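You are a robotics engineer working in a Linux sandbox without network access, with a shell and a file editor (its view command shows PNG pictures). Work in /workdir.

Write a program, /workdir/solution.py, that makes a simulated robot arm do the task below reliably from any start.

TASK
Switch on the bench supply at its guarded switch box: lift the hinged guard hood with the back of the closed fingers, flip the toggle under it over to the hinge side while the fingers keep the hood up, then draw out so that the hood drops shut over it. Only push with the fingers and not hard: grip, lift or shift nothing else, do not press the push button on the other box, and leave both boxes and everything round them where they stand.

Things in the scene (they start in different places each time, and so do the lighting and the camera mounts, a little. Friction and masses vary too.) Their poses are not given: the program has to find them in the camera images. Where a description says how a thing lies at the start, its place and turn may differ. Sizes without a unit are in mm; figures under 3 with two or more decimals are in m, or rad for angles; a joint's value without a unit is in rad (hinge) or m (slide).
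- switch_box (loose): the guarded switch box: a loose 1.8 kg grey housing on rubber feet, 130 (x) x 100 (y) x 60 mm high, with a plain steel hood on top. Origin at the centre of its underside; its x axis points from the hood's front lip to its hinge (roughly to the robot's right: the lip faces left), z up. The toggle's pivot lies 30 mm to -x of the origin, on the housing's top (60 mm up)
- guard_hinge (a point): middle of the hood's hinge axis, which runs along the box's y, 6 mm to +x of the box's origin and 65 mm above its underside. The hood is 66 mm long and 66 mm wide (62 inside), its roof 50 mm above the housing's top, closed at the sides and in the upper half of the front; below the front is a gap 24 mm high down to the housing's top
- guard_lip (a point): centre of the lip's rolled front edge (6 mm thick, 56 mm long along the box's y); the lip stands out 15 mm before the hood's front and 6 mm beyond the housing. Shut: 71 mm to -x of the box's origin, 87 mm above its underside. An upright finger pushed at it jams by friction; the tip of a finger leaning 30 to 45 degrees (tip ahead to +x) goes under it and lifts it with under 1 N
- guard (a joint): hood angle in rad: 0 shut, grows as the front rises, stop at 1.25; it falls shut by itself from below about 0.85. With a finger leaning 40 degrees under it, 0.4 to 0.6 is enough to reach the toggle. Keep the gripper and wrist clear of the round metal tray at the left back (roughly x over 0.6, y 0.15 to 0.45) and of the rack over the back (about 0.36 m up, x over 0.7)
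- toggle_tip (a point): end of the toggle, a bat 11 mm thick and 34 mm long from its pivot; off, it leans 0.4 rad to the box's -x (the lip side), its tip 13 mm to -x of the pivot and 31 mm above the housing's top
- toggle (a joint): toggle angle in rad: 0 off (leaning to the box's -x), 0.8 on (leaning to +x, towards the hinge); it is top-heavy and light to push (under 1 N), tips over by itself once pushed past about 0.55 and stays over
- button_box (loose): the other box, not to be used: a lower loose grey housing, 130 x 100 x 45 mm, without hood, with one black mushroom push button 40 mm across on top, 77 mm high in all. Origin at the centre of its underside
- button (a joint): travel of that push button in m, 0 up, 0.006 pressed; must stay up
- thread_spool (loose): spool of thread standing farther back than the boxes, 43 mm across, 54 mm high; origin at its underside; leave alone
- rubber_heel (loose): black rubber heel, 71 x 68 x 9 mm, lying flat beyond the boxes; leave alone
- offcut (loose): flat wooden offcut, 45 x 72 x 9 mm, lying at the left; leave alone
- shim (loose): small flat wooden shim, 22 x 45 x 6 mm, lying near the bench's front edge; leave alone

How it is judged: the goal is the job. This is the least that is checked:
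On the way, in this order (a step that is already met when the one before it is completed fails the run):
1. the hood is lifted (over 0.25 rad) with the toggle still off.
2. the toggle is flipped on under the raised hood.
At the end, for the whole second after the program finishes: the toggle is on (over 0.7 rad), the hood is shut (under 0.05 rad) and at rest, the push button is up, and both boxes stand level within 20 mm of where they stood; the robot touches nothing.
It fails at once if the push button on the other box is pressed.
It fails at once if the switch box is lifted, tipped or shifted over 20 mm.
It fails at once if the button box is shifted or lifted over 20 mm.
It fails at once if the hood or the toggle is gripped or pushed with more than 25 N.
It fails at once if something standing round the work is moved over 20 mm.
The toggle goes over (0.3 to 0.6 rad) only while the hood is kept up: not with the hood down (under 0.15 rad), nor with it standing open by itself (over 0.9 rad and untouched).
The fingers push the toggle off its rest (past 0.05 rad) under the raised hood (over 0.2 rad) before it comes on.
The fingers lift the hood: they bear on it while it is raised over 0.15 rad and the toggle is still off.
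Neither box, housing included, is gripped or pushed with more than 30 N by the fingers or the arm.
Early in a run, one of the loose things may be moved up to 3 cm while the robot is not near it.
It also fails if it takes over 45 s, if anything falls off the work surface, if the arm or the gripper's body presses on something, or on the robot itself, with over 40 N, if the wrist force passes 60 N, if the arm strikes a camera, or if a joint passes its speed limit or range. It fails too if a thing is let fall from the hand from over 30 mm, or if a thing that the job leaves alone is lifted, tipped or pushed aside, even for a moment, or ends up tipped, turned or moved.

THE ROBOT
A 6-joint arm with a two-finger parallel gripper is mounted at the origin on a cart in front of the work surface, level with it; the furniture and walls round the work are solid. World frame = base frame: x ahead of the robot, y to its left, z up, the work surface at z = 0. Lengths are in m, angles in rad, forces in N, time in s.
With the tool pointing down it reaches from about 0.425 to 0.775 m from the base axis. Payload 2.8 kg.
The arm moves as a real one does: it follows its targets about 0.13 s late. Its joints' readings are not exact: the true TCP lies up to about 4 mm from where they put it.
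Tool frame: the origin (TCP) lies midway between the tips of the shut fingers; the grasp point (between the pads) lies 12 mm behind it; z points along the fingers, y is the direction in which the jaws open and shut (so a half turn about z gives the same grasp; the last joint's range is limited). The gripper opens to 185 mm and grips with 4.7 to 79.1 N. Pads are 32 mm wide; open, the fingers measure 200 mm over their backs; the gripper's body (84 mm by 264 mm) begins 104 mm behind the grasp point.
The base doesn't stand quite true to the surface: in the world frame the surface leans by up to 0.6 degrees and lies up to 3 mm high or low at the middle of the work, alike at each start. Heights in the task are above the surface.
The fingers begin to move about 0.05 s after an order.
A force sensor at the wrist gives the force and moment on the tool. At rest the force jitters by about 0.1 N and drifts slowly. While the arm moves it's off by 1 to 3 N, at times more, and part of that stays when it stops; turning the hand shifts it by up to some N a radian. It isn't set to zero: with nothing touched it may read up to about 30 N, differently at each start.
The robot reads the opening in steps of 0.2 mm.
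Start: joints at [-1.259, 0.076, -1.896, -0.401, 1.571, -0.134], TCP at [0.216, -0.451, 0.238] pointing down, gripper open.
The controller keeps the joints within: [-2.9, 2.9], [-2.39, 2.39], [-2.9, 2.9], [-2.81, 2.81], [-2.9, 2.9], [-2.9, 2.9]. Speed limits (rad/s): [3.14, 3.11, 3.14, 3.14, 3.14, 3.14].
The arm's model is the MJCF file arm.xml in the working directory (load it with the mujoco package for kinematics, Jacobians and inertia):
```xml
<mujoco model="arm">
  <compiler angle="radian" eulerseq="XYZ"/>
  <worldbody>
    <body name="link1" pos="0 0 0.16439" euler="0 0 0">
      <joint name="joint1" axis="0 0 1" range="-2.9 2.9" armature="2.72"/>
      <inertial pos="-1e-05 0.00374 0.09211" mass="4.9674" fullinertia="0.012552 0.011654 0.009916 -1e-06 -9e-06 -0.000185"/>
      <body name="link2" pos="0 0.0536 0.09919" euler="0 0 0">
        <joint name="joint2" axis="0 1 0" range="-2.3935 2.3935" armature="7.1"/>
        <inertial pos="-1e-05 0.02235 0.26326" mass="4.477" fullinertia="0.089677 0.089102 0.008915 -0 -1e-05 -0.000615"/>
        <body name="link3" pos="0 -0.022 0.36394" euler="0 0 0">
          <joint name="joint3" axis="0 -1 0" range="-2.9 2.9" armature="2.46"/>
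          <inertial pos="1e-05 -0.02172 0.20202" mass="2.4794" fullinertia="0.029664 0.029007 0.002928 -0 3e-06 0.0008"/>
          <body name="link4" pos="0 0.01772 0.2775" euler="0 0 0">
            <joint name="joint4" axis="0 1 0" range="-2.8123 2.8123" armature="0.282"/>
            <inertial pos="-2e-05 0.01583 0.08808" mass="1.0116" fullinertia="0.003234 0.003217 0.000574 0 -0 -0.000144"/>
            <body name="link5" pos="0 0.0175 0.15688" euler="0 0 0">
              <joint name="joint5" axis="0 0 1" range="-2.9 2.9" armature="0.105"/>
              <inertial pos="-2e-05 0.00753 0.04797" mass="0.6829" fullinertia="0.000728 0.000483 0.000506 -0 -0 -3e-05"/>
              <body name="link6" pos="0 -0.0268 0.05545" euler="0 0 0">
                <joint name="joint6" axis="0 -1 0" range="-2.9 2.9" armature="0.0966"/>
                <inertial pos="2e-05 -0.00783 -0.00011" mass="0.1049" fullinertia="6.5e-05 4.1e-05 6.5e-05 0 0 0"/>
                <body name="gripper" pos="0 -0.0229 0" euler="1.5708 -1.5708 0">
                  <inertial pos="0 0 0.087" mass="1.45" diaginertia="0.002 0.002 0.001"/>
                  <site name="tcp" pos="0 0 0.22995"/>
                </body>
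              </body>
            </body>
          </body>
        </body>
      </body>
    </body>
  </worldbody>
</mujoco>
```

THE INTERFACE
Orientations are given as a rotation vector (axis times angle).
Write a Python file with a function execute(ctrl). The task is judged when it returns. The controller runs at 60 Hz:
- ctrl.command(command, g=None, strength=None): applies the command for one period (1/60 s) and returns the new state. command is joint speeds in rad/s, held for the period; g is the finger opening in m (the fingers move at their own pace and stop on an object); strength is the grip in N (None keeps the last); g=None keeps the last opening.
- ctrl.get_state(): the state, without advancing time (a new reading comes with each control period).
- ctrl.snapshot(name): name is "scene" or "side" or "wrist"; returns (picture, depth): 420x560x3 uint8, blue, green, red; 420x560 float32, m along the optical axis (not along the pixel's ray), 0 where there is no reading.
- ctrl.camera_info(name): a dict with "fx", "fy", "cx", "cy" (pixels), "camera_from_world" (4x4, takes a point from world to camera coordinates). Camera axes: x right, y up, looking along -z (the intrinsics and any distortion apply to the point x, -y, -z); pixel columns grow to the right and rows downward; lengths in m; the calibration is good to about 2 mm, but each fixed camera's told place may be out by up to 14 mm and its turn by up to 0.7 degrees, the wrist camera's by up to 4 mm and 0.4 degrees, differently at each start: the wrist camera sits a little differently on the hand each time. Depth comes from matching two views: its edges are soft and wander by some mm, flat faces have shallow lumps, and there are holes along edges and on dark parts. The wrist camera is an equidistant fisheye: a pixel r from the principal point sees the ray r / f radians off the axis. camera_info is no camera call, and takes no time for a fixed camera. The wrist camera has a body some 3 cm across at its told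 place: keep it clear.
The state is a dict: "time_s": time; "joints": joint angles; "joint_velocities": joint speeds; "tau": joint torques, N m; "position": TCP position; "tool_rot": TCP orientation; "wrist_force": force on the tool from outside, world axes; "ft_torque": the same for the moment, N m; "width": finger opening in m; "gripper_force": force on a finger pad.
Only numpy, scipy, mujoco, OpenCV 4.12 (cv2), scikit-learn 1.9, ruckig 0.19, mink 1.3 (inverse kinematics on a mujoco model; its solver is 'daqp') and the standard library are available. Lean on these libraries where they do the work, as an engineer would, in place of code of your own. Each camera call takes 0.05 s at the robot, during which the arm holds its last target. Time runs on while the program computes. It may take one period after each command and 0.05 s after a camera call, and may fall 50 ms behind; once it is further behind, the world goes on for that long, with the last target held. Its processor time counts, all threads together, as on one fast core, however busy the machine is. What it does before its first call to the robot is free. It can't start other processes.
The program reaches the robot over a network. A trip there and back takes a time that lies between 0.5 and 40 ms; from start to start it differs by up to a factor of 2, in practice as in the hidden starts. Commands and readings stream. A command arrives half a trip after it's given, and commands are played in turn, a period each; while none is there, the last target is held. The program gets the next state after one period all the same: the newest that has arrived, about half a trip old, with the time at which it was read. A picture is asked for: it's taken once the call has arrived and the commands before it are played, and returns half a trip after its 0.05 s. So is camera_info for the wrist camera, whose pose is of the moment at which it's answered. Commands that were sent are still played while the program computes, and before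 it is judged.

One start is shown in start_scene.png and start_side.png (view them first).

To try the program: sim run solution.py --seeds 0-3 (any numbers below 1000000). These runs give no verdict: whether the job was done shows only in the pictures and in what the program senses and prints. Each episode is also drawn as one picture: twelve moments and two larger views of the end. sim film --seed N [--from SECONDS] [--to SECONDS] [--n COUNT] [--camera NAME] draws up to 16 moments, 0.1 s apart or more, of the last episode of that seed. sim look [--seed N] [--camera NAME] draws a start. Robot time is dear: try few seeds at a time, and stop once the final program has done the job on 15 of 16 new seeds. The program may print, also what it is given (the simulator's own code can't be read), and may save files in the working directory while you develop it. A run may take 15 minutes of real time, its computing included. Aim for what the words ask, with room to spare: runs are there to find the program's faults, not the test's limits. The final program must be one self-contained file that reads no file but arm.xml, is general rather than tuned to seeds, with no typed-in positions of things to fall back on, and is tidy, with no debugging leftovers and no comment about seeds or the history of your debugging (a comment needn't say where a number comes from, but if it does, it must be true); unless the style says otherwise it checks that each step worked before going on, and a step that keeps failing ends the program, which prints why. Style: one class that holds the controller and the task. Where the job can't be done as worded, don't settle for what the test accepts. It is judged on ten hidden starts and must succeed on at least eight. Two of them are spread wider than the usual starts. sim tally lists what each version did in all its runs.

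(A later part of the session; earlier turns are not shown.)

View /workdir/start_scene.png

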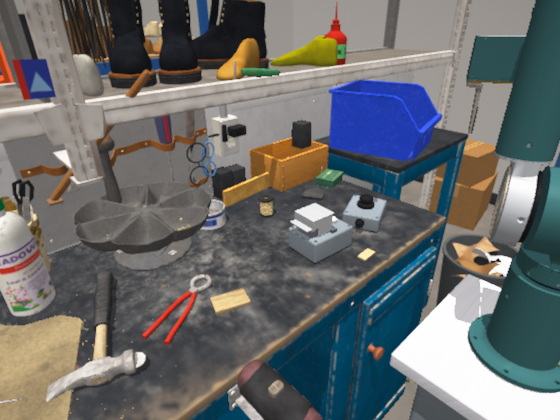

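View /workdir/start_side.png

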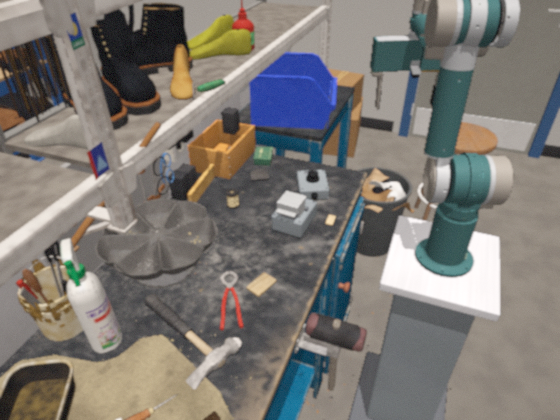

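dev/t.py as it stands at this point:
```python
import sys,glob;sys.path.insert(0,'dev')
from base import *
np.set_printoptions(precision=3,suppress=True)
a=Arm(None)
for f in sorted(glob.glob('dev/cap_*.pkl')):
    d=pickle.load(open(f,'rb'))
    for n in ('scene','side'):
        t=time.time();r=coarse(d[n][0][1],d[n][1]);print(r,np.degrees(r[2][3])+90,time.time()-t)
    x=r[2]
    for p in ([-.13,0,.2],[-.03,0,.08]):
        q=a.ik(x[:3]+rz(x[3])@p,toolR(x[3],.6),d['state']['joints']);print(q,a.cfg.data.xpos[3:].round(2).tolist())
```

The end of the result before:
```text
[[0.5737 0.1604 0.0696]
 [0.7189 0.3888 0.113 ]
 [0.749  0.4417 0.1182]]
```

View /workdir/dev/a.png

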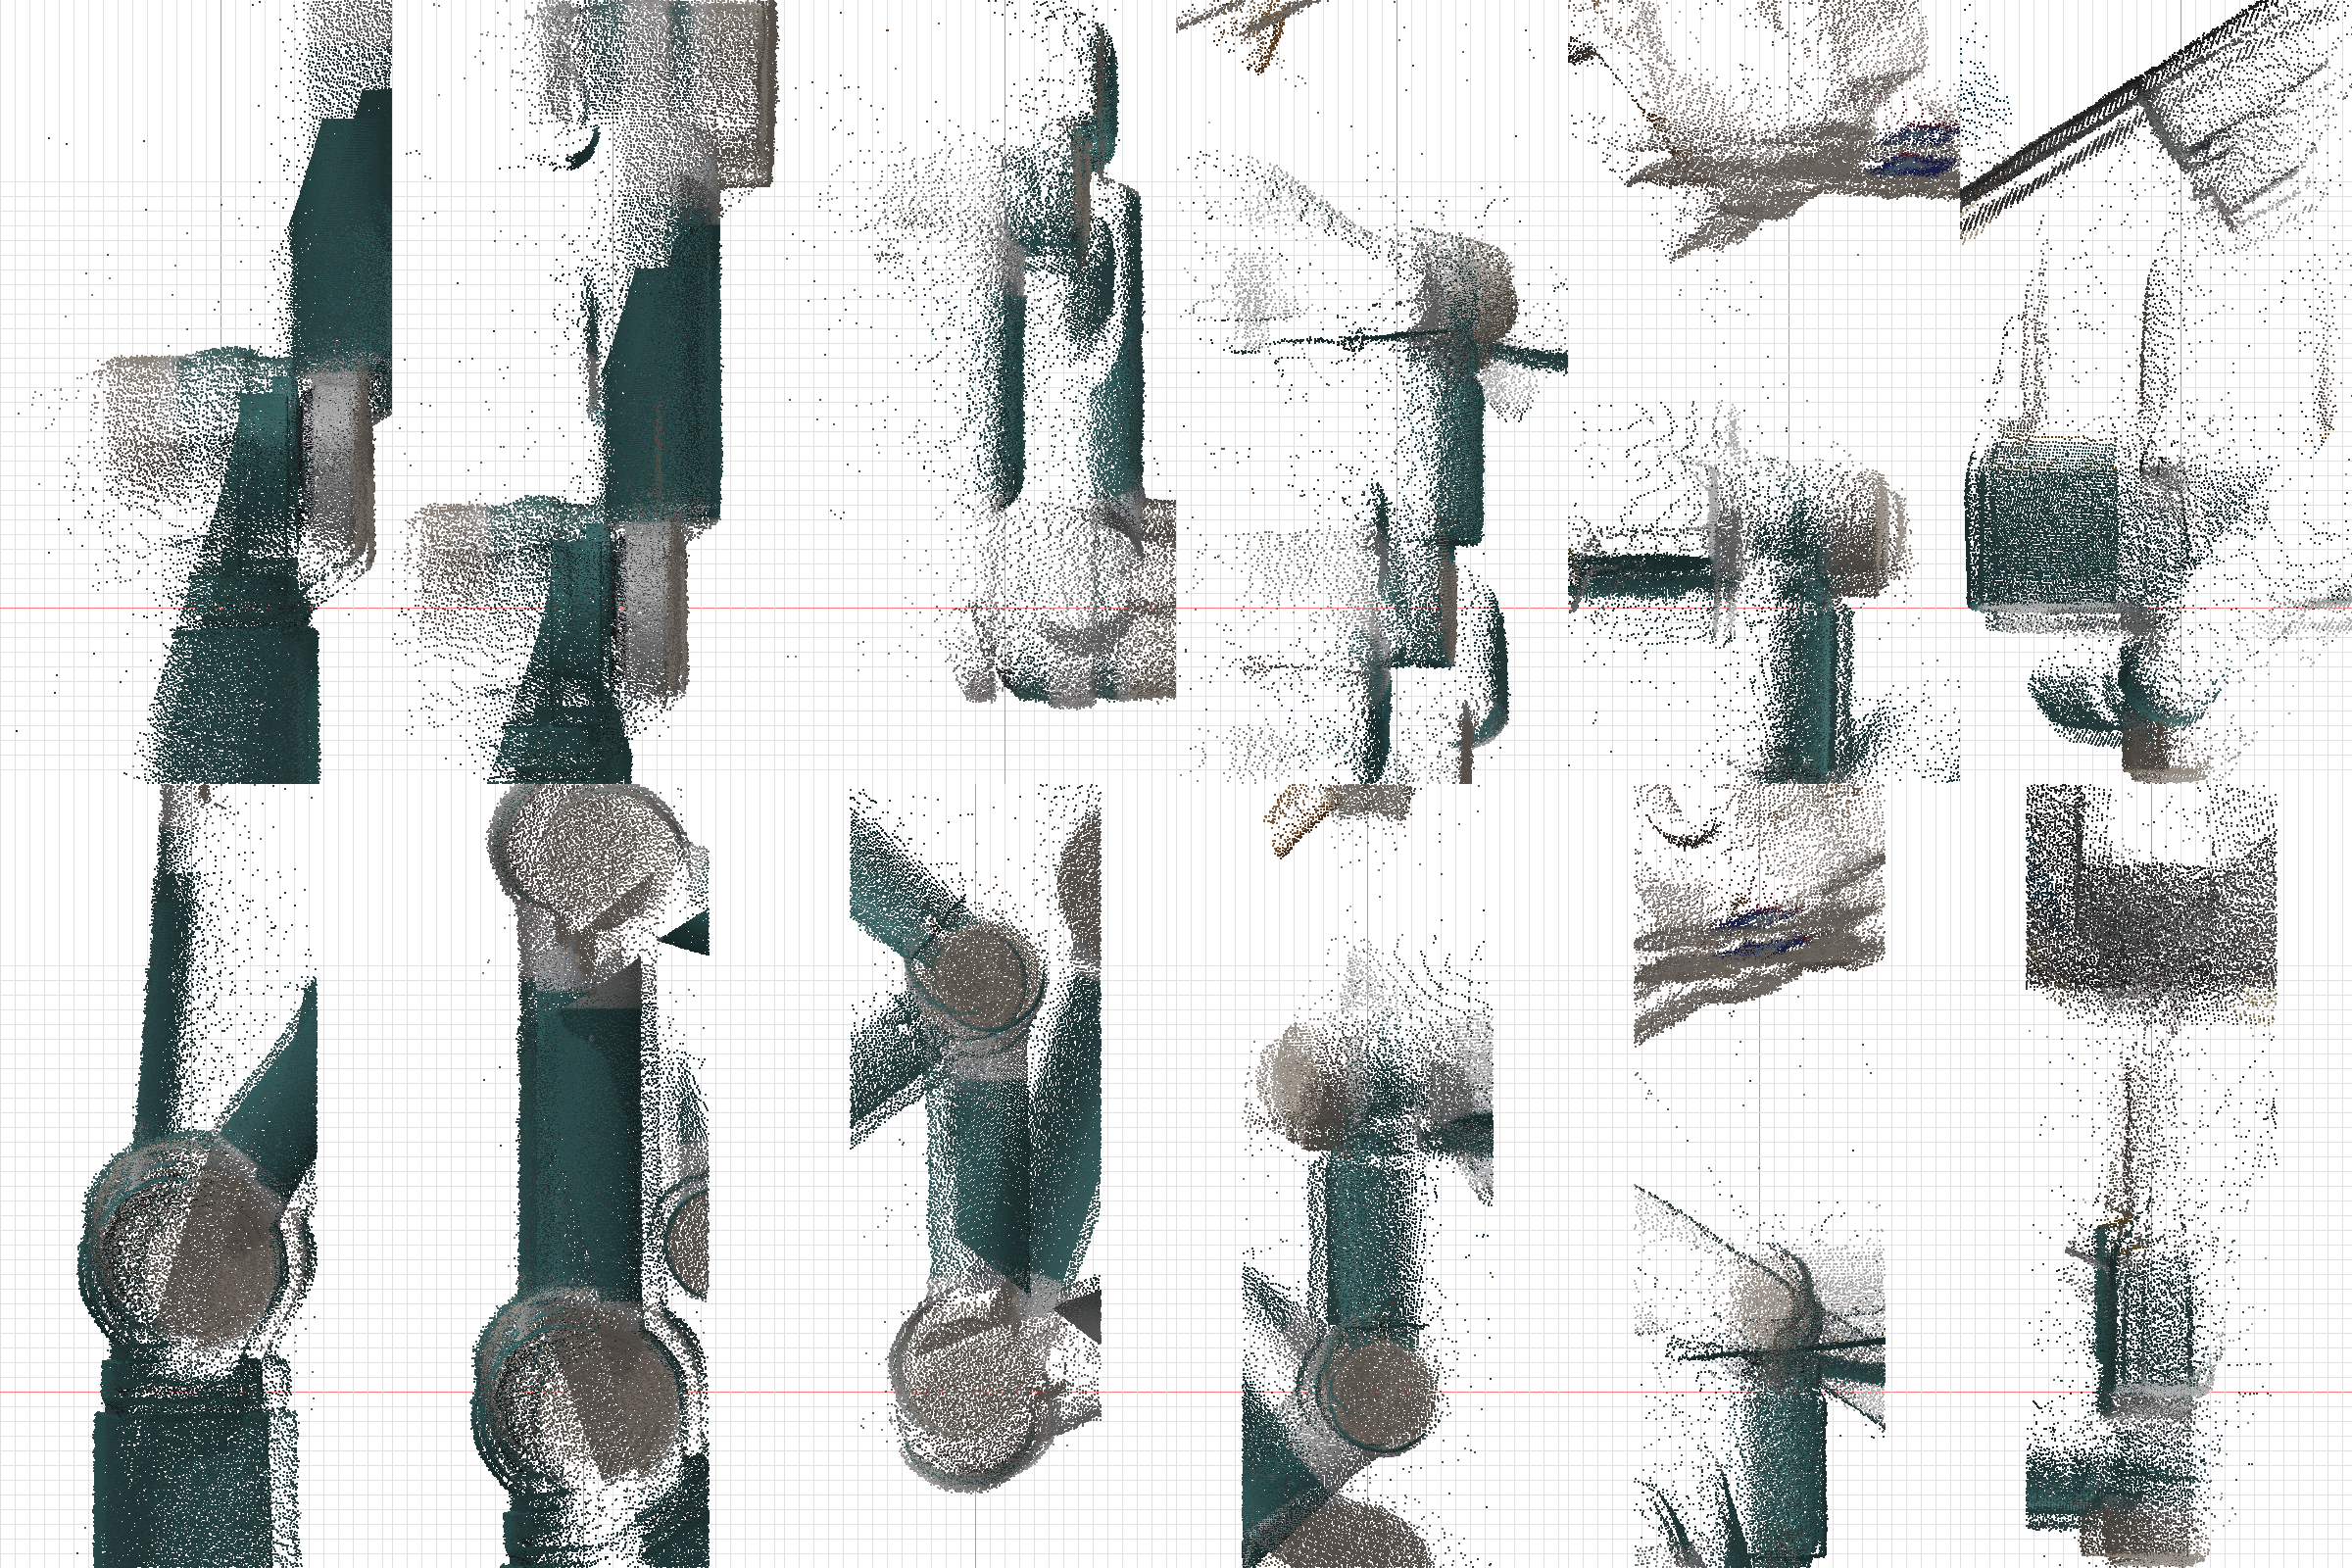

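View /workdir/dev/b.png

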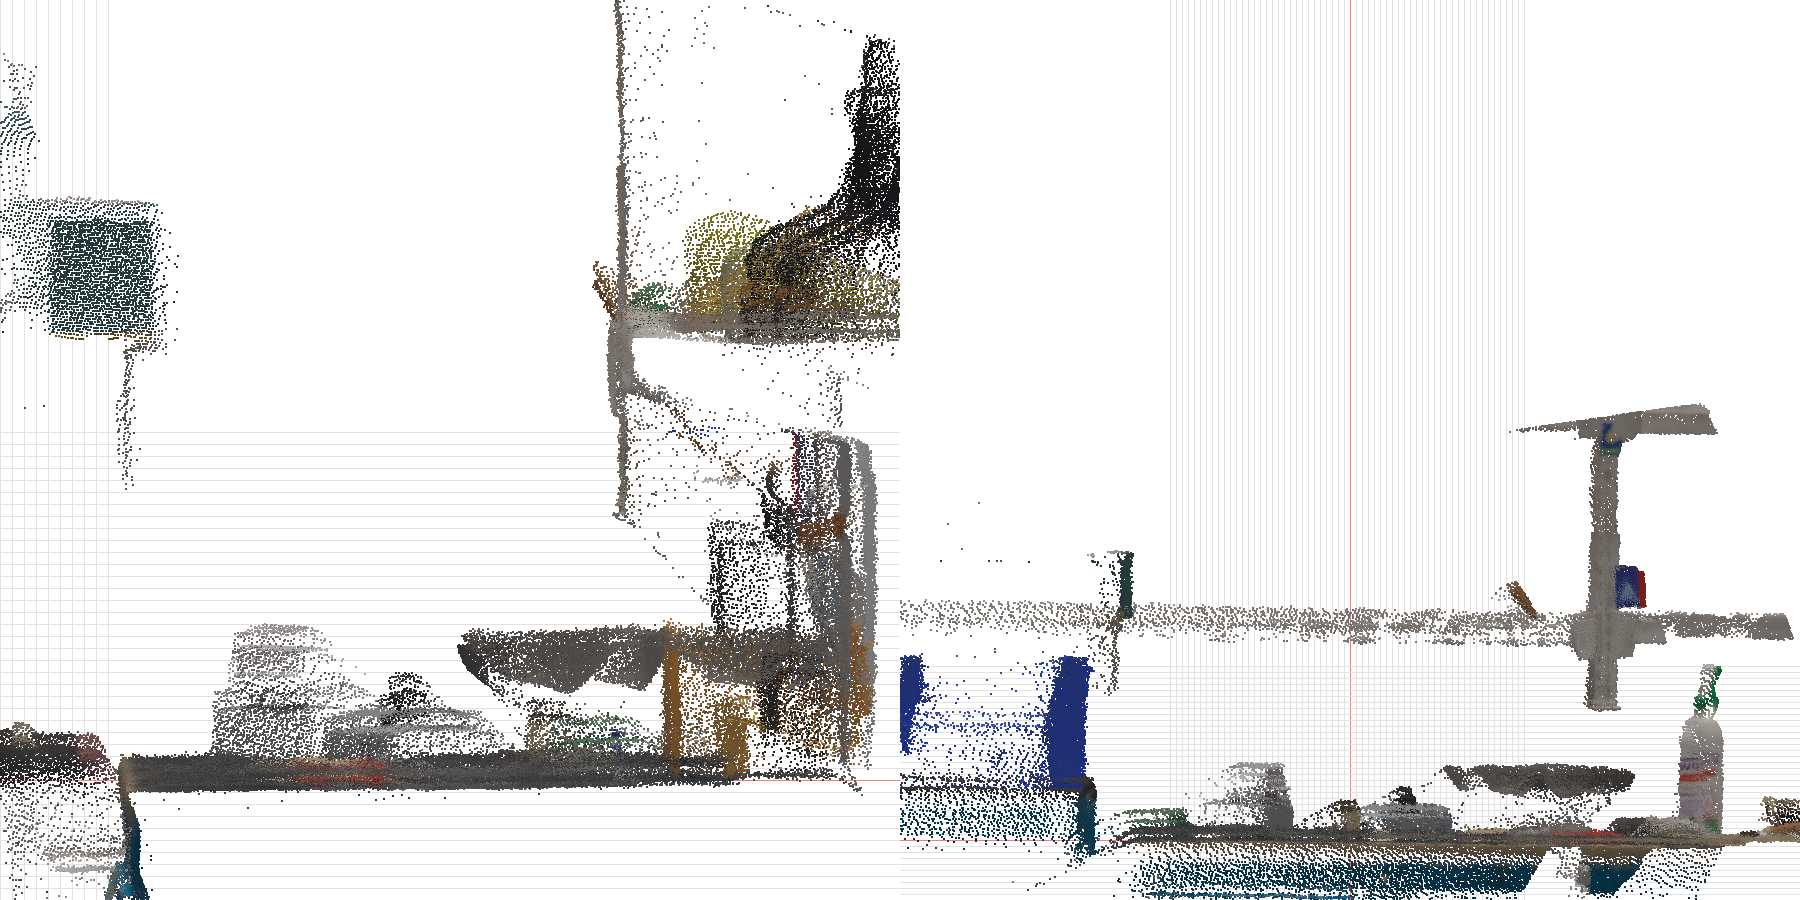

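```bash
cd /workdir; cat > solution.py <<'E'
"""Switch on the guarded switch box with the shut fingers.

The fixed cameras find the box and the obstacles, and the wrist camera refines
the box's pose. The leaning fingers lift the hood's lip on their back, push the
toggle over until its end stop is felt, and draw out, letting the hood shut.

Units are m, rad, N and s. A box pose is (x, y, z, yaw). The "nose" is the
leading upper edge of the shut fingertips; its places are (x, z) in the box frame.
"""
import itertools
from collections import namedtuple

import cv2
import mink
import mujoco
import numpy as np
import ruckig
from scipy.optimize import least_squares
from scipy.spatial.transform import Rotation
from sklearn.cluster import DBSCAN

PERIOD = 1 / 60
ATTEMPTS = 3

# The switch box in its own frame; solids are (lower corner, upper corner).
HOUSING = np.array([[[-0.065, -0.050, 0.0], [0.065, 0.050, 0.060]]])
HOOD = np.array([[[-0.058, -0.033, 0.060], [0.008, 0.033, 0.110]],
                 [[-0.074, -0.028, 0.085], [-0.058, 0.028, 0.089]]])
HINGE = np.array([0.006, 0.0, 0.065])
LIP = np.array([-0.071, 0.0, 0.087])
LIP_RADIUS = 0.003
TOGGLE_PIVOT = np.array([-0.030, 0.060])
TOGGLE_RADIUS = 0.0055
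TOGGLE_UPRIGHT, TOGGLE_TIPS, TOGGLE_ON = 0.4, 0.55, 0.8
NOMINAL_YAW = -np.pi / 2

# The fingers; the pad's length and the taper were measured with the wrist camera.
FINGER_HALF_WIDTH = 0.016
FINGER_THICKNESS = 0.0075
FINGER_TAPER = 0.045
PAD_LENGTH = 0.065

# Envelope of the robot: capsules (body, end, end, radius) and boxes (centre, half size).
ARM_CAPSULES = {
    "base": ("world", (0, 0, 0), (0, 0, 0.2), 0.068),
    "shoulder": ("link1", (0, -0.04, 0.099), (0, 0.07, 0.099), 0.074),
    "upper_arm": ("link2", (0, 0.035, 0), (0, 0.035, 0.364), 0.044),
    "forearm": ("link3", (0, -0.022, 0), (0, -0.022, 0.277), 0.037),
    "wrist1": ("link4", (0, -0.04, 0), (0, 0.02, 0), 0.046),
    "wrist2": ("link4", (0, 0.018, 0), (0, 0.018, 0.2), 0.040),
    "wrist3": ("link5", (0, -0.03, 0.055), (0, 0.05, 0.055), 0.038),
    "camera": ("gripper", (0.077, -0.03, 0.019), (0.077, -0.02, 0.019), 0.022),
}
HAND_BOXES = {
    "hand": ((0, 0, 0.057), (0.042, 0.132, 0.057)),
    "fingers": ((0, 0, 0.172), (0.016, 0.012, 0.058)),
}
SELF_PAIRS = [
    *itertools.product(("base", "shoulder", "upper_arm"),
                       ("wrist1", "wrist2", "wrist3", "camera", "hand", "fingers")),
    *itertools.product(("forearm",), ("wrist3", "camera", "hand")),
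]
AMPLE_CLEARANCE, LEAST_CLEARANCE = 0.035, 0.005

# The stroke.
LOOK = (-0.100, 0.180)
HOVER = (-0.088, 0.125)
ENTRY = (-0.088, 0.077)
BEFORE_TOGGLE = (-0.054, 0.085)
UNDERCUT = 0.010        # how far the nose reaches past the lip while lifting it
LIFT_ANGLE = 0.34
PUSH_HEIGHT = 0.085
STOP_TOLERANCE = 0.005  # of the place at which the toggle's end stop is felt
FREE_FORCE, WORK_FORCE, STOP_FORCE = 20.0, 6.0, 2.0

# lean: tip ahead along the box's x; skew: tip aside along the box's y;
# side: 1 with the wrist as at the start, -1 with it turned over.
Attitude = namedtuple("Attitude", "lean skew side")


class StepFailed(Exception):
    """A step did not have its intended result."""


def turn(axis, angle):
    return Rotation.from_euler(axis, angle).as_matrix()


def to_box(points, pose):
    return (points - pose[:3]) @ turn("z", pose[3])


def solid_distance(points, solids):
    """Signed distance from each point to a union of axis-aligned boxes."""
    over = np.abs(points[:, None] - solids.mean(1)) - np.ptp(solids, axis=1) / 2
    return (np.linalg.norm(np.maximum(over, 0), axis=2) + np.minimum(over.max(2), 0)).min(1)


def box_distance(points, hood_angle=0.0):
    """Signed distance from points in the box frame to the switch box."""
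    in_hood = (points - HINGE) @ turn("y", hood_angle) + HINGE
    return np.minimum(solid_distance(points, HOUSING), solid_distance(in_hood, HOOD))


def near_box(points, pose, margin):
    """Mask of the points off the bench that lie within margin of the shut box."""
    local = to_box(points, pose)
    mask = (np.abs(local) < 0.11 + margin).all(1) & (local[:, 2] > 0.012)
    mask[mask] = box_distance(local[mask]) < margin
    return mask


def fit_box(points, guess, noise):
    """Fit the shut box to points; returns its pose and the mask of points on it."""
    fit = least_squares(lambda pose: box_distance(to_box(points, pose)), guess, loss="cauchy",
                        f_scale=noise, x_scale=[1, 1, 1, 15], max_nfev=30)
    return fit.x, np.abs(fit.fun) < 1.5 * noise


def thin(points, count):
    return points[::max(1, len(points) // count)]


def nose_under_lip(attitude, hood_angle):
    """Where the nose is when the fingers' back carries the lip at this hood angle."""
    lip = (HINGE + turn("y", hood_angle) @ (LIP - HINGE))[[0, 2]]
    sin, cos = np.sin(attitude.lean - FINGER_TAPER), np.cos(attitude.lean - FINGER_TAPER)
    return lip - LIP_RADIUS * np.array([cos, sin]) + UNDERCUT * np.array([sin, -cos])


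def nose_at_toggle(toggle_angle):
    """Where the nose touches the toggle at this toggle angle."""
    tilt = toggle_angle - TOGGLE_UPRIGHT
    x = (PUSH_HEIGHT - TOGGLE_PIVOT[1]) * np.tan(tilt) - TOGGLE_RADIUS / np.cos(tilt)
    return np.array([TOGGLE_PIVOT[0] + x, PUSH_HEIGHT])


def tool_pose(pose, attitude, nose):
    """World position and rotation of the tool that put the nose at a given place."""
    upright = np.array([[0, attitude.side, 0], [attitude.side, 0, 0], [0, 0, -1]])
    leaning = turn("y", -attitude.lean)
    rotation = leaning @ turn("x", attitude.skew) @ upright
    # The part of the fingers that enters the hood is centred between its sides.
    aside = UNDERCUT * rotation[1, 2]
    tcp = np.array([nose[0], aside, nose[1]]) - FINGER_THICKNESS * leaning[:, 0]
    yaw = turn("z", pose[3])
    return pose[:3] + yaw @ tcp, yaw @ rotation


class GuardedSwitchTask:
    def __init__(self, ctrl):
        self.ctrl = ctrl
        self.model = self.build_model()
        self.config = mink.Configuration(self.model)
        self.tcp_task = mink.FrameTask("tcp", "site", 1.0, 0.3, lm_damping=1e-3)
        self.state = ctrl.get_state()
        self.target = self.state["joints"].copy()
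        self.force_zero = self.state["wrist_force"].copy()
        self.camera_error = np.zeros(3)  # of the wrist camera's points, tool frame
        self.obstacles = None            # points of everything but the switch box
        self.box_points = None
        self.box = None
        self.attitude = None

    # ---- Kinematics and planning ----

    @staticmethod
    def build_model():
        spec = mujoco.MjSpec.from_file("arm.xml")
        for name, (body, start, end, radius) in ARM_CAPSULES.items():
            spec.body(body).add_geom(name=name, type=mujoco.mjtGeom.mjGEOM_CAPSULE,
                                     fromto=[*start, *end], size=[radius, 0, 0])
        for name, (centre, half) in HAND_BOXES.items():
            spec.body("gripper").add_geom(name=name, type=mujoco.mjtGeom.mjGEOM_BOX,
                                          pos=centre, size=half)
        return spec.compile()

    def tcp_position(self, joints):
        self.config.update(joints)
        return self.config.data.site("tcp").xpos.copy()

    def solve(self, attitude, nose, seed):
        """Joints near seed that put the nose at a given place, or None."""
        position, rotation = tool_pose(self.box, attitude, nose)
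        self.tcp_task.set_target(
            mink.SE3.from_rotation_and_translation(mink.SO3.from_matrix(rotation), position))
        self.config.update(seed)
        for _ in range(30):
            if np.abs(self.tcp_task.compute_error(self.config)).max() < 5e-5:
                return self.config.q.copy()
            step = mink.solve_ik(self.config, [self.tcp_task], 1.0, "daqp", damping=1e-6)
            self.config.integrate_inplace(step / max(1.0, np.abs(step).max() / 0.4), 1.0)
        return None

    def distance_to_robot(self, joints, points):
        """Distance from each point to the envelope of the forearm, wrist and hand."""
        self.config.update(joints)
        nearest = np.full(len(points), np.inf)
        for name in ("forearm", "wrist1", "wrist2", "wrist3", "camera", "hand", "fingers"):
            geom, size = self.config.data.geom(name), self.model.geom(name).size
            half, radius = (size, 0) if name in HAND_BOXES else ([0, 0, size[1]], size[0])
            over = np.maximum(np.abs((points - geom.xpos) @ geom.xmat.reshape(3, 3)) - half, 0)
            nearest = np.minimum(nearest, np.sqrt(np.einsum("ij,ij->i", over, over)) - radius)
        return nearest

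    def clearance(self, joints, points):
        """Least room between the robot and the points, itself or its joint limits."""
        room = self.distance_to_robot(joints, points).min()
        for first, second in SELF_PAIRS:
            room = min(room, mujoco.mj_geomDistance(
                self.model, self.config.data, self.model.geom(first).id,
                self.model.geom(second).id, AMPLE_CLEARANCE, None))
        to_limit = (self.model.jnt_range[:, 1] - np.abs(joints)).min()
        return min(room, 0.2 * (to_limit - 0.03))

    def posture_seed(self, side):
        """Elbow-up joints with the tool down over the box and the wrist on the given side."""
        bearing = np.arctan2(self.box[1], self.box[0])
        if side > 0:
            return np.array([bearing, 0.4, -2.0, -0.8, np.pi / 2, 0.0])
        return np.array([bearing, 0.6, -1.4, 2.5, -np.pi / 2, 0.0])

    def stroke_clearance(self, attitude, places):
        joints, room = self.posture_seed(attitude.side), AMPLE_CLEARANCE
        for nose in places:
            joints = self.solve(attitude, nose, joints)
            if joints is None:
                return -np.inf
            room = min(room, self.clearance(joints, self.obstacles))
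        return room

    def choose_attitude(self, sides):
        """Keep the hand square to the box and well leant, unless that leaves too little room."""
        def cost(attitude):
            return (0.04 * (0.56 - attitude.lean) + 0.02 * abs(attitude.skew)
                    + 0.012 * (attitude.side < 0))

        places = (ENTRY, nose_at_toggle(TOGGLE_ON), LOOK)
        options = itertools.product((0.56, 0.45, 0.35), (0.0, -0.13, 0.13, -0.26, 0.26), sides)
        best_score, best_room = -np.inf, -np.inf
        for attitude in sorted(itertools.starmap(Attitude, options), key=cost):
            if AMPLE_CLEARANCE - cost(attitude) <= best_score:
                break
            room = self.stroke_clearance(attitude, places)
            if room >= LEAST_CLEARANCE and room - cost(attitude) > best_score:
                best_score, best_room, self.attitude = room - cost(attitude), room, attitude
        if best_room < LEAST_CLEARANCE:
            raise StepFailed("there is no room for the hand at the hood")

    def plan_transit(self):
        """Joint waypoints to the look pose: direct, or with the wrist turned on the way."""
        goal = self.solve(self.attitude, LOOK, self.posture_seed(self.attitude.side))
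        points = np.vstack([self.obstacles, self.box_points])
        routes = [[goal]]
        for share, unfold in itertools.product((0.0, 0.5), (0.3, 0.6)):
            via = self.target + share * (goal - self.target)
            via[1:3] = self.target[1] - unfold / 2, self.target[2] + unfold
            via[3:] = goal[3:]
            routes.append([via, goal])
        best_route, best_room = None, LEAST_CLEARANCE
        for route in routes:
            room = min(self.clearance(joints, points)
                       for start, end in zip([self.target, *route], route)
                       for joints in np.linspace(start, end, 20))
            if room > best_room + 0.002:
                best_route, best_room = route, room
            if best_room > 0.8 * AMPLE_CLEARANCE:
                break
        if best_route is None:
            raise StepFailed("there is no free way to the switch box")
        return best_route

    # ---- Motion ----

    def step(self, joints, opening=None):
        self.state = self.ctrl.command((joints - self.target) / PERIOD, opening)
        self.target = joints

    def settle(self, duration=0.35):
        for _ in range(round(duration / PERIOD)):
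            self.step(self.target)

    def zero_force(self):
        readings = []
        for _ in range(6):
            self.step(self.target)
            readings.append(self.state["wrist_force"])
        self.force_zero = np.mean(readings, axis=0)

    def move_joints(self, goal, speed, force_limit):
        """Move on a joint-space line at a given TCP speed; False if a force stopped it."""
        start = self.target
        length = max(np.linalg.norm(self.tcp_position(goal) - self.tcp_position(start)), 1e-4)
        sweep = max(np.abs(goal - start).max(), 1e-4)
        request, profile = ruckig.InputParameter(1), ruckig.Trajectory(1)
        request.current_position, request.target_position = [0.0], [1.0]
        request.max_velocity = [min(speed / length, 1.2 / sweep)]
        request.max_acceleration = [min(0.8 / length, 2.0 / sweep)]
        request.max_jerk = [8 * request.max_acceleration[0]]
        ruckig.Ruckig(1).calculate(request, profile)
        for time in np.arange(PERIOD, profile.duration + PERIOD, PERIOD):
            self.step(start + profile.at_time(min(time, profile.duration))[0][0] * (goal - start))
            if np.linalg.norm(self.state["wrist_force"] - self.force_zero) > force_limit:
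                return False
        return True

    def try_move(self, nose, speed, force_limit):
        goal = self.solve(self.attitude, nose, self.target)
        if goal is None:
            raise StepFailed("the stroke is out of reach")
        return self.move_joints(goal, speed, force_limit)

    def move(self, nose, speed, force_limit=WORK_FORCE):
        if not self.try_move(nose, speed, force_limit):
            raise StepFailed(f"the hand met resistance with its nose at {self.nose().round(3)}")

    def nose(self):
        """The nose's present place, by the joint readings."""
        origin, _ = tool_pose(self.box, self.attitude, (0.0, 0.0))
        return ((self.state["position"] - origin) @ turn("z", self.box[3]))[[0, 2]]

    # ---- Perception ----

    def cloud(self, camera):
        """World points seen by a camera; for a fixed one without the smeared edges."""
        _, depth = self.ctrl.snapshot(camera)
        info = self.ctrl.camera_info(camera)
        valid = depth > 0
        if camera != "wrist":
            kernel = np.ones((3, 3), np.uint8)
            spread = cv2.dilate(depth, kernel) - cv2.erode(np.where(valid, depth, 99), kernel)
            valid &= spread < 0.03 * depth
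        rows, columns = np.nonzero(valid)
        x, y = (columns - info["cx"]) / info["fx"], (info["cy"] - rows) / info["fy"]
        if camera == "wrist":
            angle = np.maximum(np.hypot(x, y), 1e-9)
            x, y = x * np.tan(angle) / angle, y * np.tan(angle) / angle
        points = np.column_stack([x, y, -np.ones_like(x)]) * depth[valid][:, None]
        transform = info["camera_from_world"]
        return (points - transform[:3, 3]) @ transform[:3, :3]

    def wrist_cloud(self):
        """The wrist camera's points in the tool frame, corrected for its mounting."""
        points = self.cloud("wrist")
        self.state = self.ctrl.get_state()
        rotation = Rotation.from_rotvec(self.state["tool_rot"]).as_matrix()
        return (points - self.state["position"]) @ rotation - self.camera_error

    def wrist_scene(self):
        """World points seen by the wrist camera, without the hand and its shut fingers."""
        points = self.wrist_cloud()
        fingers = (np.abs(points[:, :2]) < [0.021, 0.015]).all(1) & (points[:, 2] < 0.006)
        points = points[~fingers & (points[:, 2] > -0.1)]
        return Rotation.from_rotvec(self.state["tool_rot"]).apply(points) + self.state["position"]

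    def calibrate_wrist_camera(self):
        """Find the camera's mounting error from the faces of the open fingers."""
        def median(values):
            if len(values) < 30:
                raise StepFailed("the wrist camera does not see the finger pads")
            return np.median(values)

        x, y, z = np.vstack([self.wrist_cloud() for _ in range(2)]).T
        along_pad = (z > 0.008 - PAD_LENGTH) & (z < -0.012)
        errors = []
        for sign in (-1, 1):
            outward = sign * y - self.state["width"] / 2
            face = median(outward[along_pad & (np.abs(outward) < 0.007) & (np.abs(x) < 0.009)])
            outward -= face
            side = median(x[along_pad & (np.abs(outward - 0.0045) < 0.0025)
                            & (np.abs(x - FINGER_HALF_WIDTH) < 0.008)]) - FINGER_HALF_WIDTH
            heel = median(z[(np.abs(outward - 0.0015) < 0.0007) & (np.abs(x - side) < 0.011)
                            & (np.abs(z + PAD_LENGTH) < 0.012)]) + PAD_LENGTH
            errors.append([side, sign * face, heel])
        self.camera_error += np.mean(errors, axis=0)

    def levelled_cloud(self, camera):
        """A fixed camera's points round the work, with heights counted from the bench."""
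        points = self.cloud(camera)
        points = points[((points > [0.25, -0.75, -0.05]) & (points < [0.85, 0.6, 0.7])).all(1)]
        bench = thin(points[(np.abs(points - [0.55, 0, 0]) < [0.2, 0.35, 0.035]).all(1)], 1500)
        if len(bench) < 200:
            raise StepFailed(f"the {camera} camera does not see the bench")
        plane = least_squares(lambda c: bench[:, :2] @ c[:2] + c[2] - bench[:, 2], np.zeros(3),
                              loss="cauchy", f_scale=0.002).x
        points[:, 2] -= points[:, :2] @ plane[:2] + plane[2]
        points = points[points[:, 2] > 0.015]
        return points[self.distance_to_robot(self.target, points) > 0.1]

    @staticmethod
    def detect_box(points):
        """Best fit of the box to the hood-sized clusters at roof height, as (support, pose)."""
        best = (0, None)
        high = points[(np.abs(points - [0.55, 0, 0.125]) < [0.25, 0.4, 0.03]).all(1)]
        labels = DBSCAN(0.012, min_samples=5).fit_predict(high) if len(high) else np.array([-1])
        for label in range(labels.max() + 1):
            roof = high[labels == label]
            if len(roof) < 40 or np.ptp(roof[:, :2], axis=0).max() > 0.13:
                continue
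            centre = roof[:, :2].mean(0)
            nearby = thin(points[(np.linalg.norm(points[:, :2] - centre, axis=1) < 0.1)
                                 & (points[:, 2] < 0.14)], 400)
            for yaw in NOMINAL_YAW + np.array([-0.6, 0.0, 0.6]):
                origin = centre - HOOD[0, :, 0].mean() * np.array([np.cos(yaw), np.sin(yaw)])
                pose, on_box = fit_box(nearby, np.r_[origin, 0, yaw], 0.003)
                if on_box.mean() > best[0] and abs(pose[2]) < 0.008:
                    best = (on_box.mean(), pose)
        return best

    def survey(self):
        """Find the box and map the obstacles with the fixed cameras."""
        clouds = [self.levelled_cloud(camera) for camera in ("scene", "side")]
        support, self.box = max(map(self.detect_box, clouds), key=lambda found: found[0])
        if support < 0.65:
            raise StepFailed("the switch box is not to be seen")
        cells, counts = np.unique(np.round(np.vstack(clouds) / 0.008).astype(int),
                                  axis=0, return_counts=True)
        points = 0.008 * cells[counts > 1]
        on_box = near_box(points, self.box, 0.03)
        self.obstacles, self.box_points = points[~on_box], points[on_box]

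    def locate_box(self):
        """The box's pose by the wrist camera; it must stand with its hood shut."""
        points, pose = self.wrist_scene(), self.box
        for margin, noise in ((0.05, 0.006), (0.012, 0.0015)):
            nearby = thin(points[near_box(points, pose, margin)], 1200)
            if len(nearby) < 500:
                raise StepFailed("the wrist camera does not see the switch box")
            pose, on_box = fit_box(nearby, pose, noise)
        on_roof = on_box & (to_box(nearby, pose)[:, 2] > 0.1)
        if on_box.mean() < 0.7 or on_roof.mean() < 0.08:
            raise StepFailed("what the wrist camera sees is not the shut switch box")
        return pose

    def hood_angle(self):
        local = to_box(self.wrist_scene(), self.box)
        local = thin(local[(np.abs(local - [-0.02, 0, 0.12]) < [0.06, 0.04, 0.05]).all(1)], 800)
        if len(local) < 200:
            raise StepFailed("the wrist camera does not see the hood")
        angles = np.arange(0, 1.26, 0.02)
        misfit = [np.minimum(np.abs(box_distance(local, angle)), 0.004).sum() for angle in angles]
        return angles[np.argmin(misfit)]

    # ---- The task ----

    def repeat(self, action, recover):
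        """Do a step, recovering and trying again if it fails."""
        for attempt in range(1, ATTEMPTS + 1):
            try:
                return action()
            except StepFailed as reason:
                print(f"{action.__name__}, attempt {attempt}: {reason}")
                recover()
        raise StepFailed(f"{action.__name__} failed {ATTEMPTS} times")

    def go_to_box(self):
        self.choose_attitude(sides=(1, -1))
        route = self.plan_transit()
        self.step(self.target, opening=0.0)
        for joints in route:
            if not self.move_joints(joints, 0.45, FREE_FORCE):
                raise StepFailed("the hand met something on its way to the box")
        self.settle()
        if self.state["width"] > 0.003:
            raise StepFailed("the fingers did not shut")

    def line_up(self):
        """Hover before the lip, until the box is seen where it was thought to be."""
        self.box = self.locate_box()
        self.choose_attitude(sides=(self.attitude.side,))
        self.zero_force()
        self.move(LOOK, 0.15, FREE_FORCE)
        self.move(HOVER, 0.12, FREE_FORCE)
        self.settle()
        earlier, self.box = self.box, self.locate_box()
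        if np.linalg.norm(self.box[:3] - earlier[:3]) > 0.005:
            raise StepFailed("the switch box has moved")

    def lift_hood(self):
        self.zero_force()
        self.move(ENTRY, 0.07)
        self.move(nose_under_lip(self.attitude, 0.0), 0.03)
        for angle in (LIFT_ANGLE / 2, LIFT_ANGLE):
            self.move(nose_under_lip(self.attitude, angle), 0.03)
        self.settle()
        angle = self.hood_angle()
        if angle < 0.25:
            raise StepFailed(f"the hood rose to only {angle:.2f} rad")
        print(f"hood lifted to {angle:.2f} rad")

    def flip_toggle(self):
        """Push the toggle over, then creep on to feel it lying against its end stop."""
        stop = nose_at_toggle(TOGGLE_ON)
        self.move(BEFORE_TOGGLE, 0.03)
        self.move(nose_at_toggle(TOGGLE_TIPS), 0.02)
        self.settle(0.25)
        self.zero_force()
        if self.try_move(stop + [STOP_TOLERANCE, 0], 0.004, STOP_FORCE):
            raise StepFailed("the toggle's end stop was not felt")
        miss = self.nose()[0] - stop[0]
        if abs(miss) > STOP_TOLERANCE:
            raise StepFailed(f"the fingers were stopped {-1000 * miss:.0f} mm short")
        print(f"toggle felt on its end stop, {1000 * miss:+.1f} mm from where expected")

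    def draw_out(self):
        """Back out from wherever the stroke has got to, letting the hood down."""
        x, z = self.nose()
        if z < HOVER[1] - 0.01:
            if x > ENTRY[0] + 0.003:
                self.move(ENTRY, 0.04, FREE_FORCE)
            self.move((min(x, HOVER[0]), HOVER[1]), 0.08, FREE_FORCE)
        self.settle()

    def switch_on(self):
        self.line_up()
        self.lift_hood()
        self.flip_toggle()

    def check_end(self):
        angle = self.hood_angle()
        if angle > 0.05:
            raise StepFailed(f"the hood stands open at {angle:.2f} rad")
        shift = np.linalg.norm(self.locate_box()[:3] - self.box[:3])
        print(f"hood shut; the switch box is {1000 * shift:.1f} mm from where it stood")

    def run(self):
        try:
            self.repeat(self.calibrate_wrist_camera, self.settle)
            self.repeat(self.survey, self.settle)
            self.go_to_box()
            self.repeat(self.switch_on, self.draw_out)
            self.draw_out()
            self.repeat(self.check_end, self.settle)
        except StepFailed as reason:
            print(f"stopped: {reason}")
        else:
            print("the supply is switched on")


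def execute(ctrl):
    GuardedSwitchTask(ctrl).run()
E
cat > dev/off.py <<'E'
import sys,glob,pickle,time;sys.path.insert(0,'.')
import numpy as np
from solution import *
np.set_printoptions(precision=4,suppress=True,linewidth=200)
class Fake:
    def __init__(s,d):s.d=d
    def get_state(s):return s.d['state']
    def snapshot(s,n):return s.d[n][0]
    def camera_info(s,n):return s.d[n][1]
for f in sorted(glob.glob('dev/cap_*.pkl')):
    T=GuardedSwitchTask(Fake(pickle.load(open(f,'rb'))));t=time.time()
    T.calibrate_wrist_camera();T.survey();t1=time.time();T.choose_attitude((1,-1));r=T.plan_transit()
    print(T.camera_error,T.box,len(T.obstacles),T.attitude,r,t1-t,time.time()-t1)
P=T.obstacles;T.obstacles=P[~((P[:,0]<.68)&(P[:,1]<.13)&(P[:,1]>-.35)&(P[:,2]<.13))];T.box_points=T.box_points[:0]
for x in (.42,.45,.5,.56,.6,.64):
  for y in (-.24,-.12,0,.09):
    s=''
    for yaw in (-30,-15,5,25,40,55):
        T.box=np.array([x,y,0,np.radians(yaw-90)])
        try:
            T.choose_attitude((1,-1));a=T.attitude;c=T.stroke_clearance(a,(ENTRY,nose_at_toggle(.8),LOOK))
            s+=' | %.2f %+.2f %+d c%2d'%(*a,c*1e3);s+=' r%d'%len(T.plan_transit())
        except StepFailed as e: s+=' | '+str(e)[9:28]
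    print('%.2f %+.2f'%(x,y),s)
E
OMP_NUM_THREADS=1 python3 dev/off.py
```

```text
[-0.     -0.0006 -0.0052] [ 0.4481 -0.1765  0.0003 -1.0939] 13021 Attitude(lean=0.56, skew=-0.26, side=1) [array([ 0.0267,  0.0415, -2.4433, -0.9041,  0.9593, -0.3719])] 0.5730009078979492 0.08332133293151855
[-0.0024  0.0003 -0.0049] [ 0.5189 -0.0352 -0.0003 -1.6729] 14039 Attitude(lean=0.35, skew=0.26, side=1) [array([ 0.2138,  0.301 , -2.144 , -1.0287,  1.1649,  0.2379])] 0.7486104965209961 0.2648892402648926
[-0.0019 -0.0032 -0.0039] [ 0.5667 -0.1386 -0.0005 -1.0113] 13742 Attitude(lean=0.56, skew=0.0, side=1) [array([ 0.0245,  0.3548, -2.4007, -1.494 ,  1.0962, -0.6104])] 0.43856000900268555 0.056542158126831055
[-0.0034  0.0001 -0.002 ] [ 0.5897  0.0729 -0.0008 -1.1949] 14095 Attitude(lean=0.56, skew=0.26, side=1) [array([ 0.4435,  0.4725, -2.1361, -1.3024,  1.0127, -0.0837])] 0.4126415252685547 0.1054081916809082
0.42 -0.24  | 0.56 +0.00 +1 c35 r1 | 0.56 +0.00 +1 c35 r1 | 0.56 +0.00 +1 c35 r1 | 0.56 -0.26 +1 c32 r1 | 0.56 +0.00 -1 c32 r1 | 0.56 +0.00 -1 c31 r1
0.42 -0.12  | 0.56 +0.00 +1 c35 r1 | 0.56 +0.00 +1 c35 r1 | 0.56 +0.00 +1 c35 r1 | 0.56 -0.26 +1 c35 r1 | 0.56 +0.13 -1 c27 r1 | 0.56 +0.00 -1 c21 r1
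0.42 +0.00  | 0.45 +0.00 +1 c32 r1 | 0.56 +0.00 +1 c35 r1 | 0.56 +0.00 +1 c35 r1 | 0.56 +0.00 +1 c32 r1 | 0.56 -0.26 +1 c35 r1 | 0.56 +0.13 -1 c23 r1
0.42 +0.09  | 0.35 +0.26 +1 c31 r1 | 0.56 +0.00 +1 c35 r1 | 0.56 +0.00 +1 c35 r1 | 0.56 +0.00 +1 c35 r1 | 0.56 -0.13 +1 c35 r1 | 0.56 -0.26 +1 c35 r1
0.45 -0.24  | 0.56 +0.00 +1 c35 r1 | 0.56 +0.00 +1 c35 r1 | 0.56 +0.00 +1 c35 r1 | 0.56 -0.13 +1 c33 r1 | 0.56 +0.00 -1 c33 r1 | 0.56 +0.00 -1 c35 r1
0.45 -0.12  | 0.56 +0.00 +1 c35 r1 | 0.56 +0.00 +1 c35 r1 | 0.56 +0.00 +1 c35 r1 | 0.56 -0.13 +1 c35 r1 | 0.35 -0.26 +1 c35 r1 | 0.56 +0.00 -1 c29 r1
0.45 +0.00  | 0.35 +0.26 +1 c35 r1 | 0.56 +0.26 +1 c35 r1 | 0.56 +0.00 +1 c35 r1 | 0.56 +0.00 +1 c35 r1 | 0.56 -0.13 +1 c34 r1 | 0.35 -0.26 +1 c33 r1
0.45 +0.09  | 0.35 +0.00 +1 c22 r2 | 0.56 +0.26 +1 c35 r1 | 0.56 +0.00 +1 c35 r1 | 0.56 +0.00 +1 c35 r1 | 0.56 +0.00 +1 c35 r1 | 0.56 -0.26 +1 c35 r1
0.50 -0.24  | 0.56 +0.26 +1 c35 r1 | 0.56 +0.00 +1 c35 r1 | 0.56 +0.00 +1 c35 r1 | 0.56 +0.00 +1 c35 r1 | 0.56 -0.13 +1 c35 r1 | 0.45 -0.26 +1 c34 r1
0.50 -0.12  | 0.56 +0.26 +1 c35 r1 | 0.56 +0.00 +1 c35 r1 | 0.56 +0.00 +1 c35 r1 | 0.56 +0.00 +1 c35 r1 | 0.56 -0.13 +1 c35 r1 | 0.56 +0.00 -1 c33 r1
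0.50 +0.00  | 0.35 +0.13 +1 c20 r1 | 0.35 +0.00 +1 c28 r1 | 0.56 +0.00 +1 c35 r1 | 0.56 +0.00 +1 c35 r1 | 0.56 +0.00 +1 c35 r1 | 0.56 -0.26 +1 c35 r1
0.50 +0.09  | 0.35 +0.00 +1 c18 | no free way to the  | 0.35 +0.00 +1 c18 r1 | 0.56 +0.00 +1 c35 r1 | 0.56 +0.00 +1 c35 r1 | 0.56 +0.00 +1 c35 r1 | 0.56 +0.00 +1 c35 r1
0.56 -0.24  | 0.35 +0.26 +1 c 5 | no free way to the  | 0.56 +0.26 +1 c35 r1 | 0.56 +0.00 +1 c35 r1 | 0.56 +0.00 +1 c35 r1 | 0.56 +0.00 +1 c35 r1 | 0.56 -0.13 +1 c35 r1
0.56 -0.12  | 0.35 +0.26 +1 c 5 | no free way to the  | 0.56 +0.26 +1 c35 r1 | 0.56 +0.00 +1 c35 r1 | 0.56 +0.00 +1 c35 r1 | 0.56 +0.00 +1 c35 r1 | 0.56 -0.13 +1 c35 r1
0.56 +0.00  | no room for the han | 0.35 +0.13 +1 c20 r1 | 0.35 +0.26 +1 c35 r1 | 0.56 +0.00 +1 c35 r1 | 0.56 +0.00 +1 c35 r1 | 0.56 +0.00 +1 c35 r1
0.56 +0.09  | no room for the han | 0.35 +0.13 +1 c14 | no free way to the  | 0.35 +0.26 +1 c35 r1 | 0.56 +0.00 +1 c35 r1 | 0.56 +0.00 +1 c35 r1 | 0.56 +0.00 +1 c35 r1
0.60 -0.24  | no room for the han | 0.35 +0.26 +1 c13 r1 | 0.56 +0.13 +1 c35 r1 | 0.56 +0.00 +1 c35 r1 | 0.56 +0.00 +1 c35 r1 | 0.56 +0.00 +1 c35 r1
0.60 -0.12  | no room for the han | 0.35 +0.26 +1 c14 r1 | 0.56 +0.13 +1 c35 r1 | 0.56 +0.00 +1 c35 r1 | 0.56 +0.00 +1 c35 r1 | 0.56 +0.00 +1 c35 r1
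0.60 +0.00  | no room for the han | 0.35 +0.26 +1 c12 r1 | 0.35 +0.00 +1 c26 r2 | 0.56 +0.00 +1 c35 r1 | 0.56 +0.00 +1 c35 r1 | 0.56 +0.00 +1 c35 r1
0.60 +0.09  | no room for the han | no room for the han | 0.35 +0.26 +1 c22 r1 | 0.56 +0.13 +1 c32 r1 | 0.56 +0.00 +1 c35 r1 | 0.56 +0.00 +1 c35 r1
0.64 -0.24  | no room for the han | no room for the han | 0.56 +0.26 +1 c35 r1 | 0.56 +0.00 +1 c35 r1 | 0.56 +0.00 +1 c35 r1 | 0.56 +0.00 +1 c35 r1
0.64 -0.12  | no room for the han | no room for the han | 0.56 +0.26 +1 c35 r1 | 0.56 +0.00 +1 c35 r1 | 0.56 +0.00 +1 c35 r1 | 0.56 +0.00 +1 c35 r1
0.64 +0.00  | no room for the han | no room for the han | 0.35 +0.13 +1 c18 r2 | 0.56 +0.26 +1 c35 r1 | 0.56 +0.00 +1 c35 r1 | 0.56 +0.00 +1 c35 r1
0.64 +0.09  | no room for the han | no room for the han | no room for the han | 0.35 +0.26 +1 c29 r1 | 0.56 +0.13 +1 c35 r1 | 0.56 +0.00 +1 c35 r1
```

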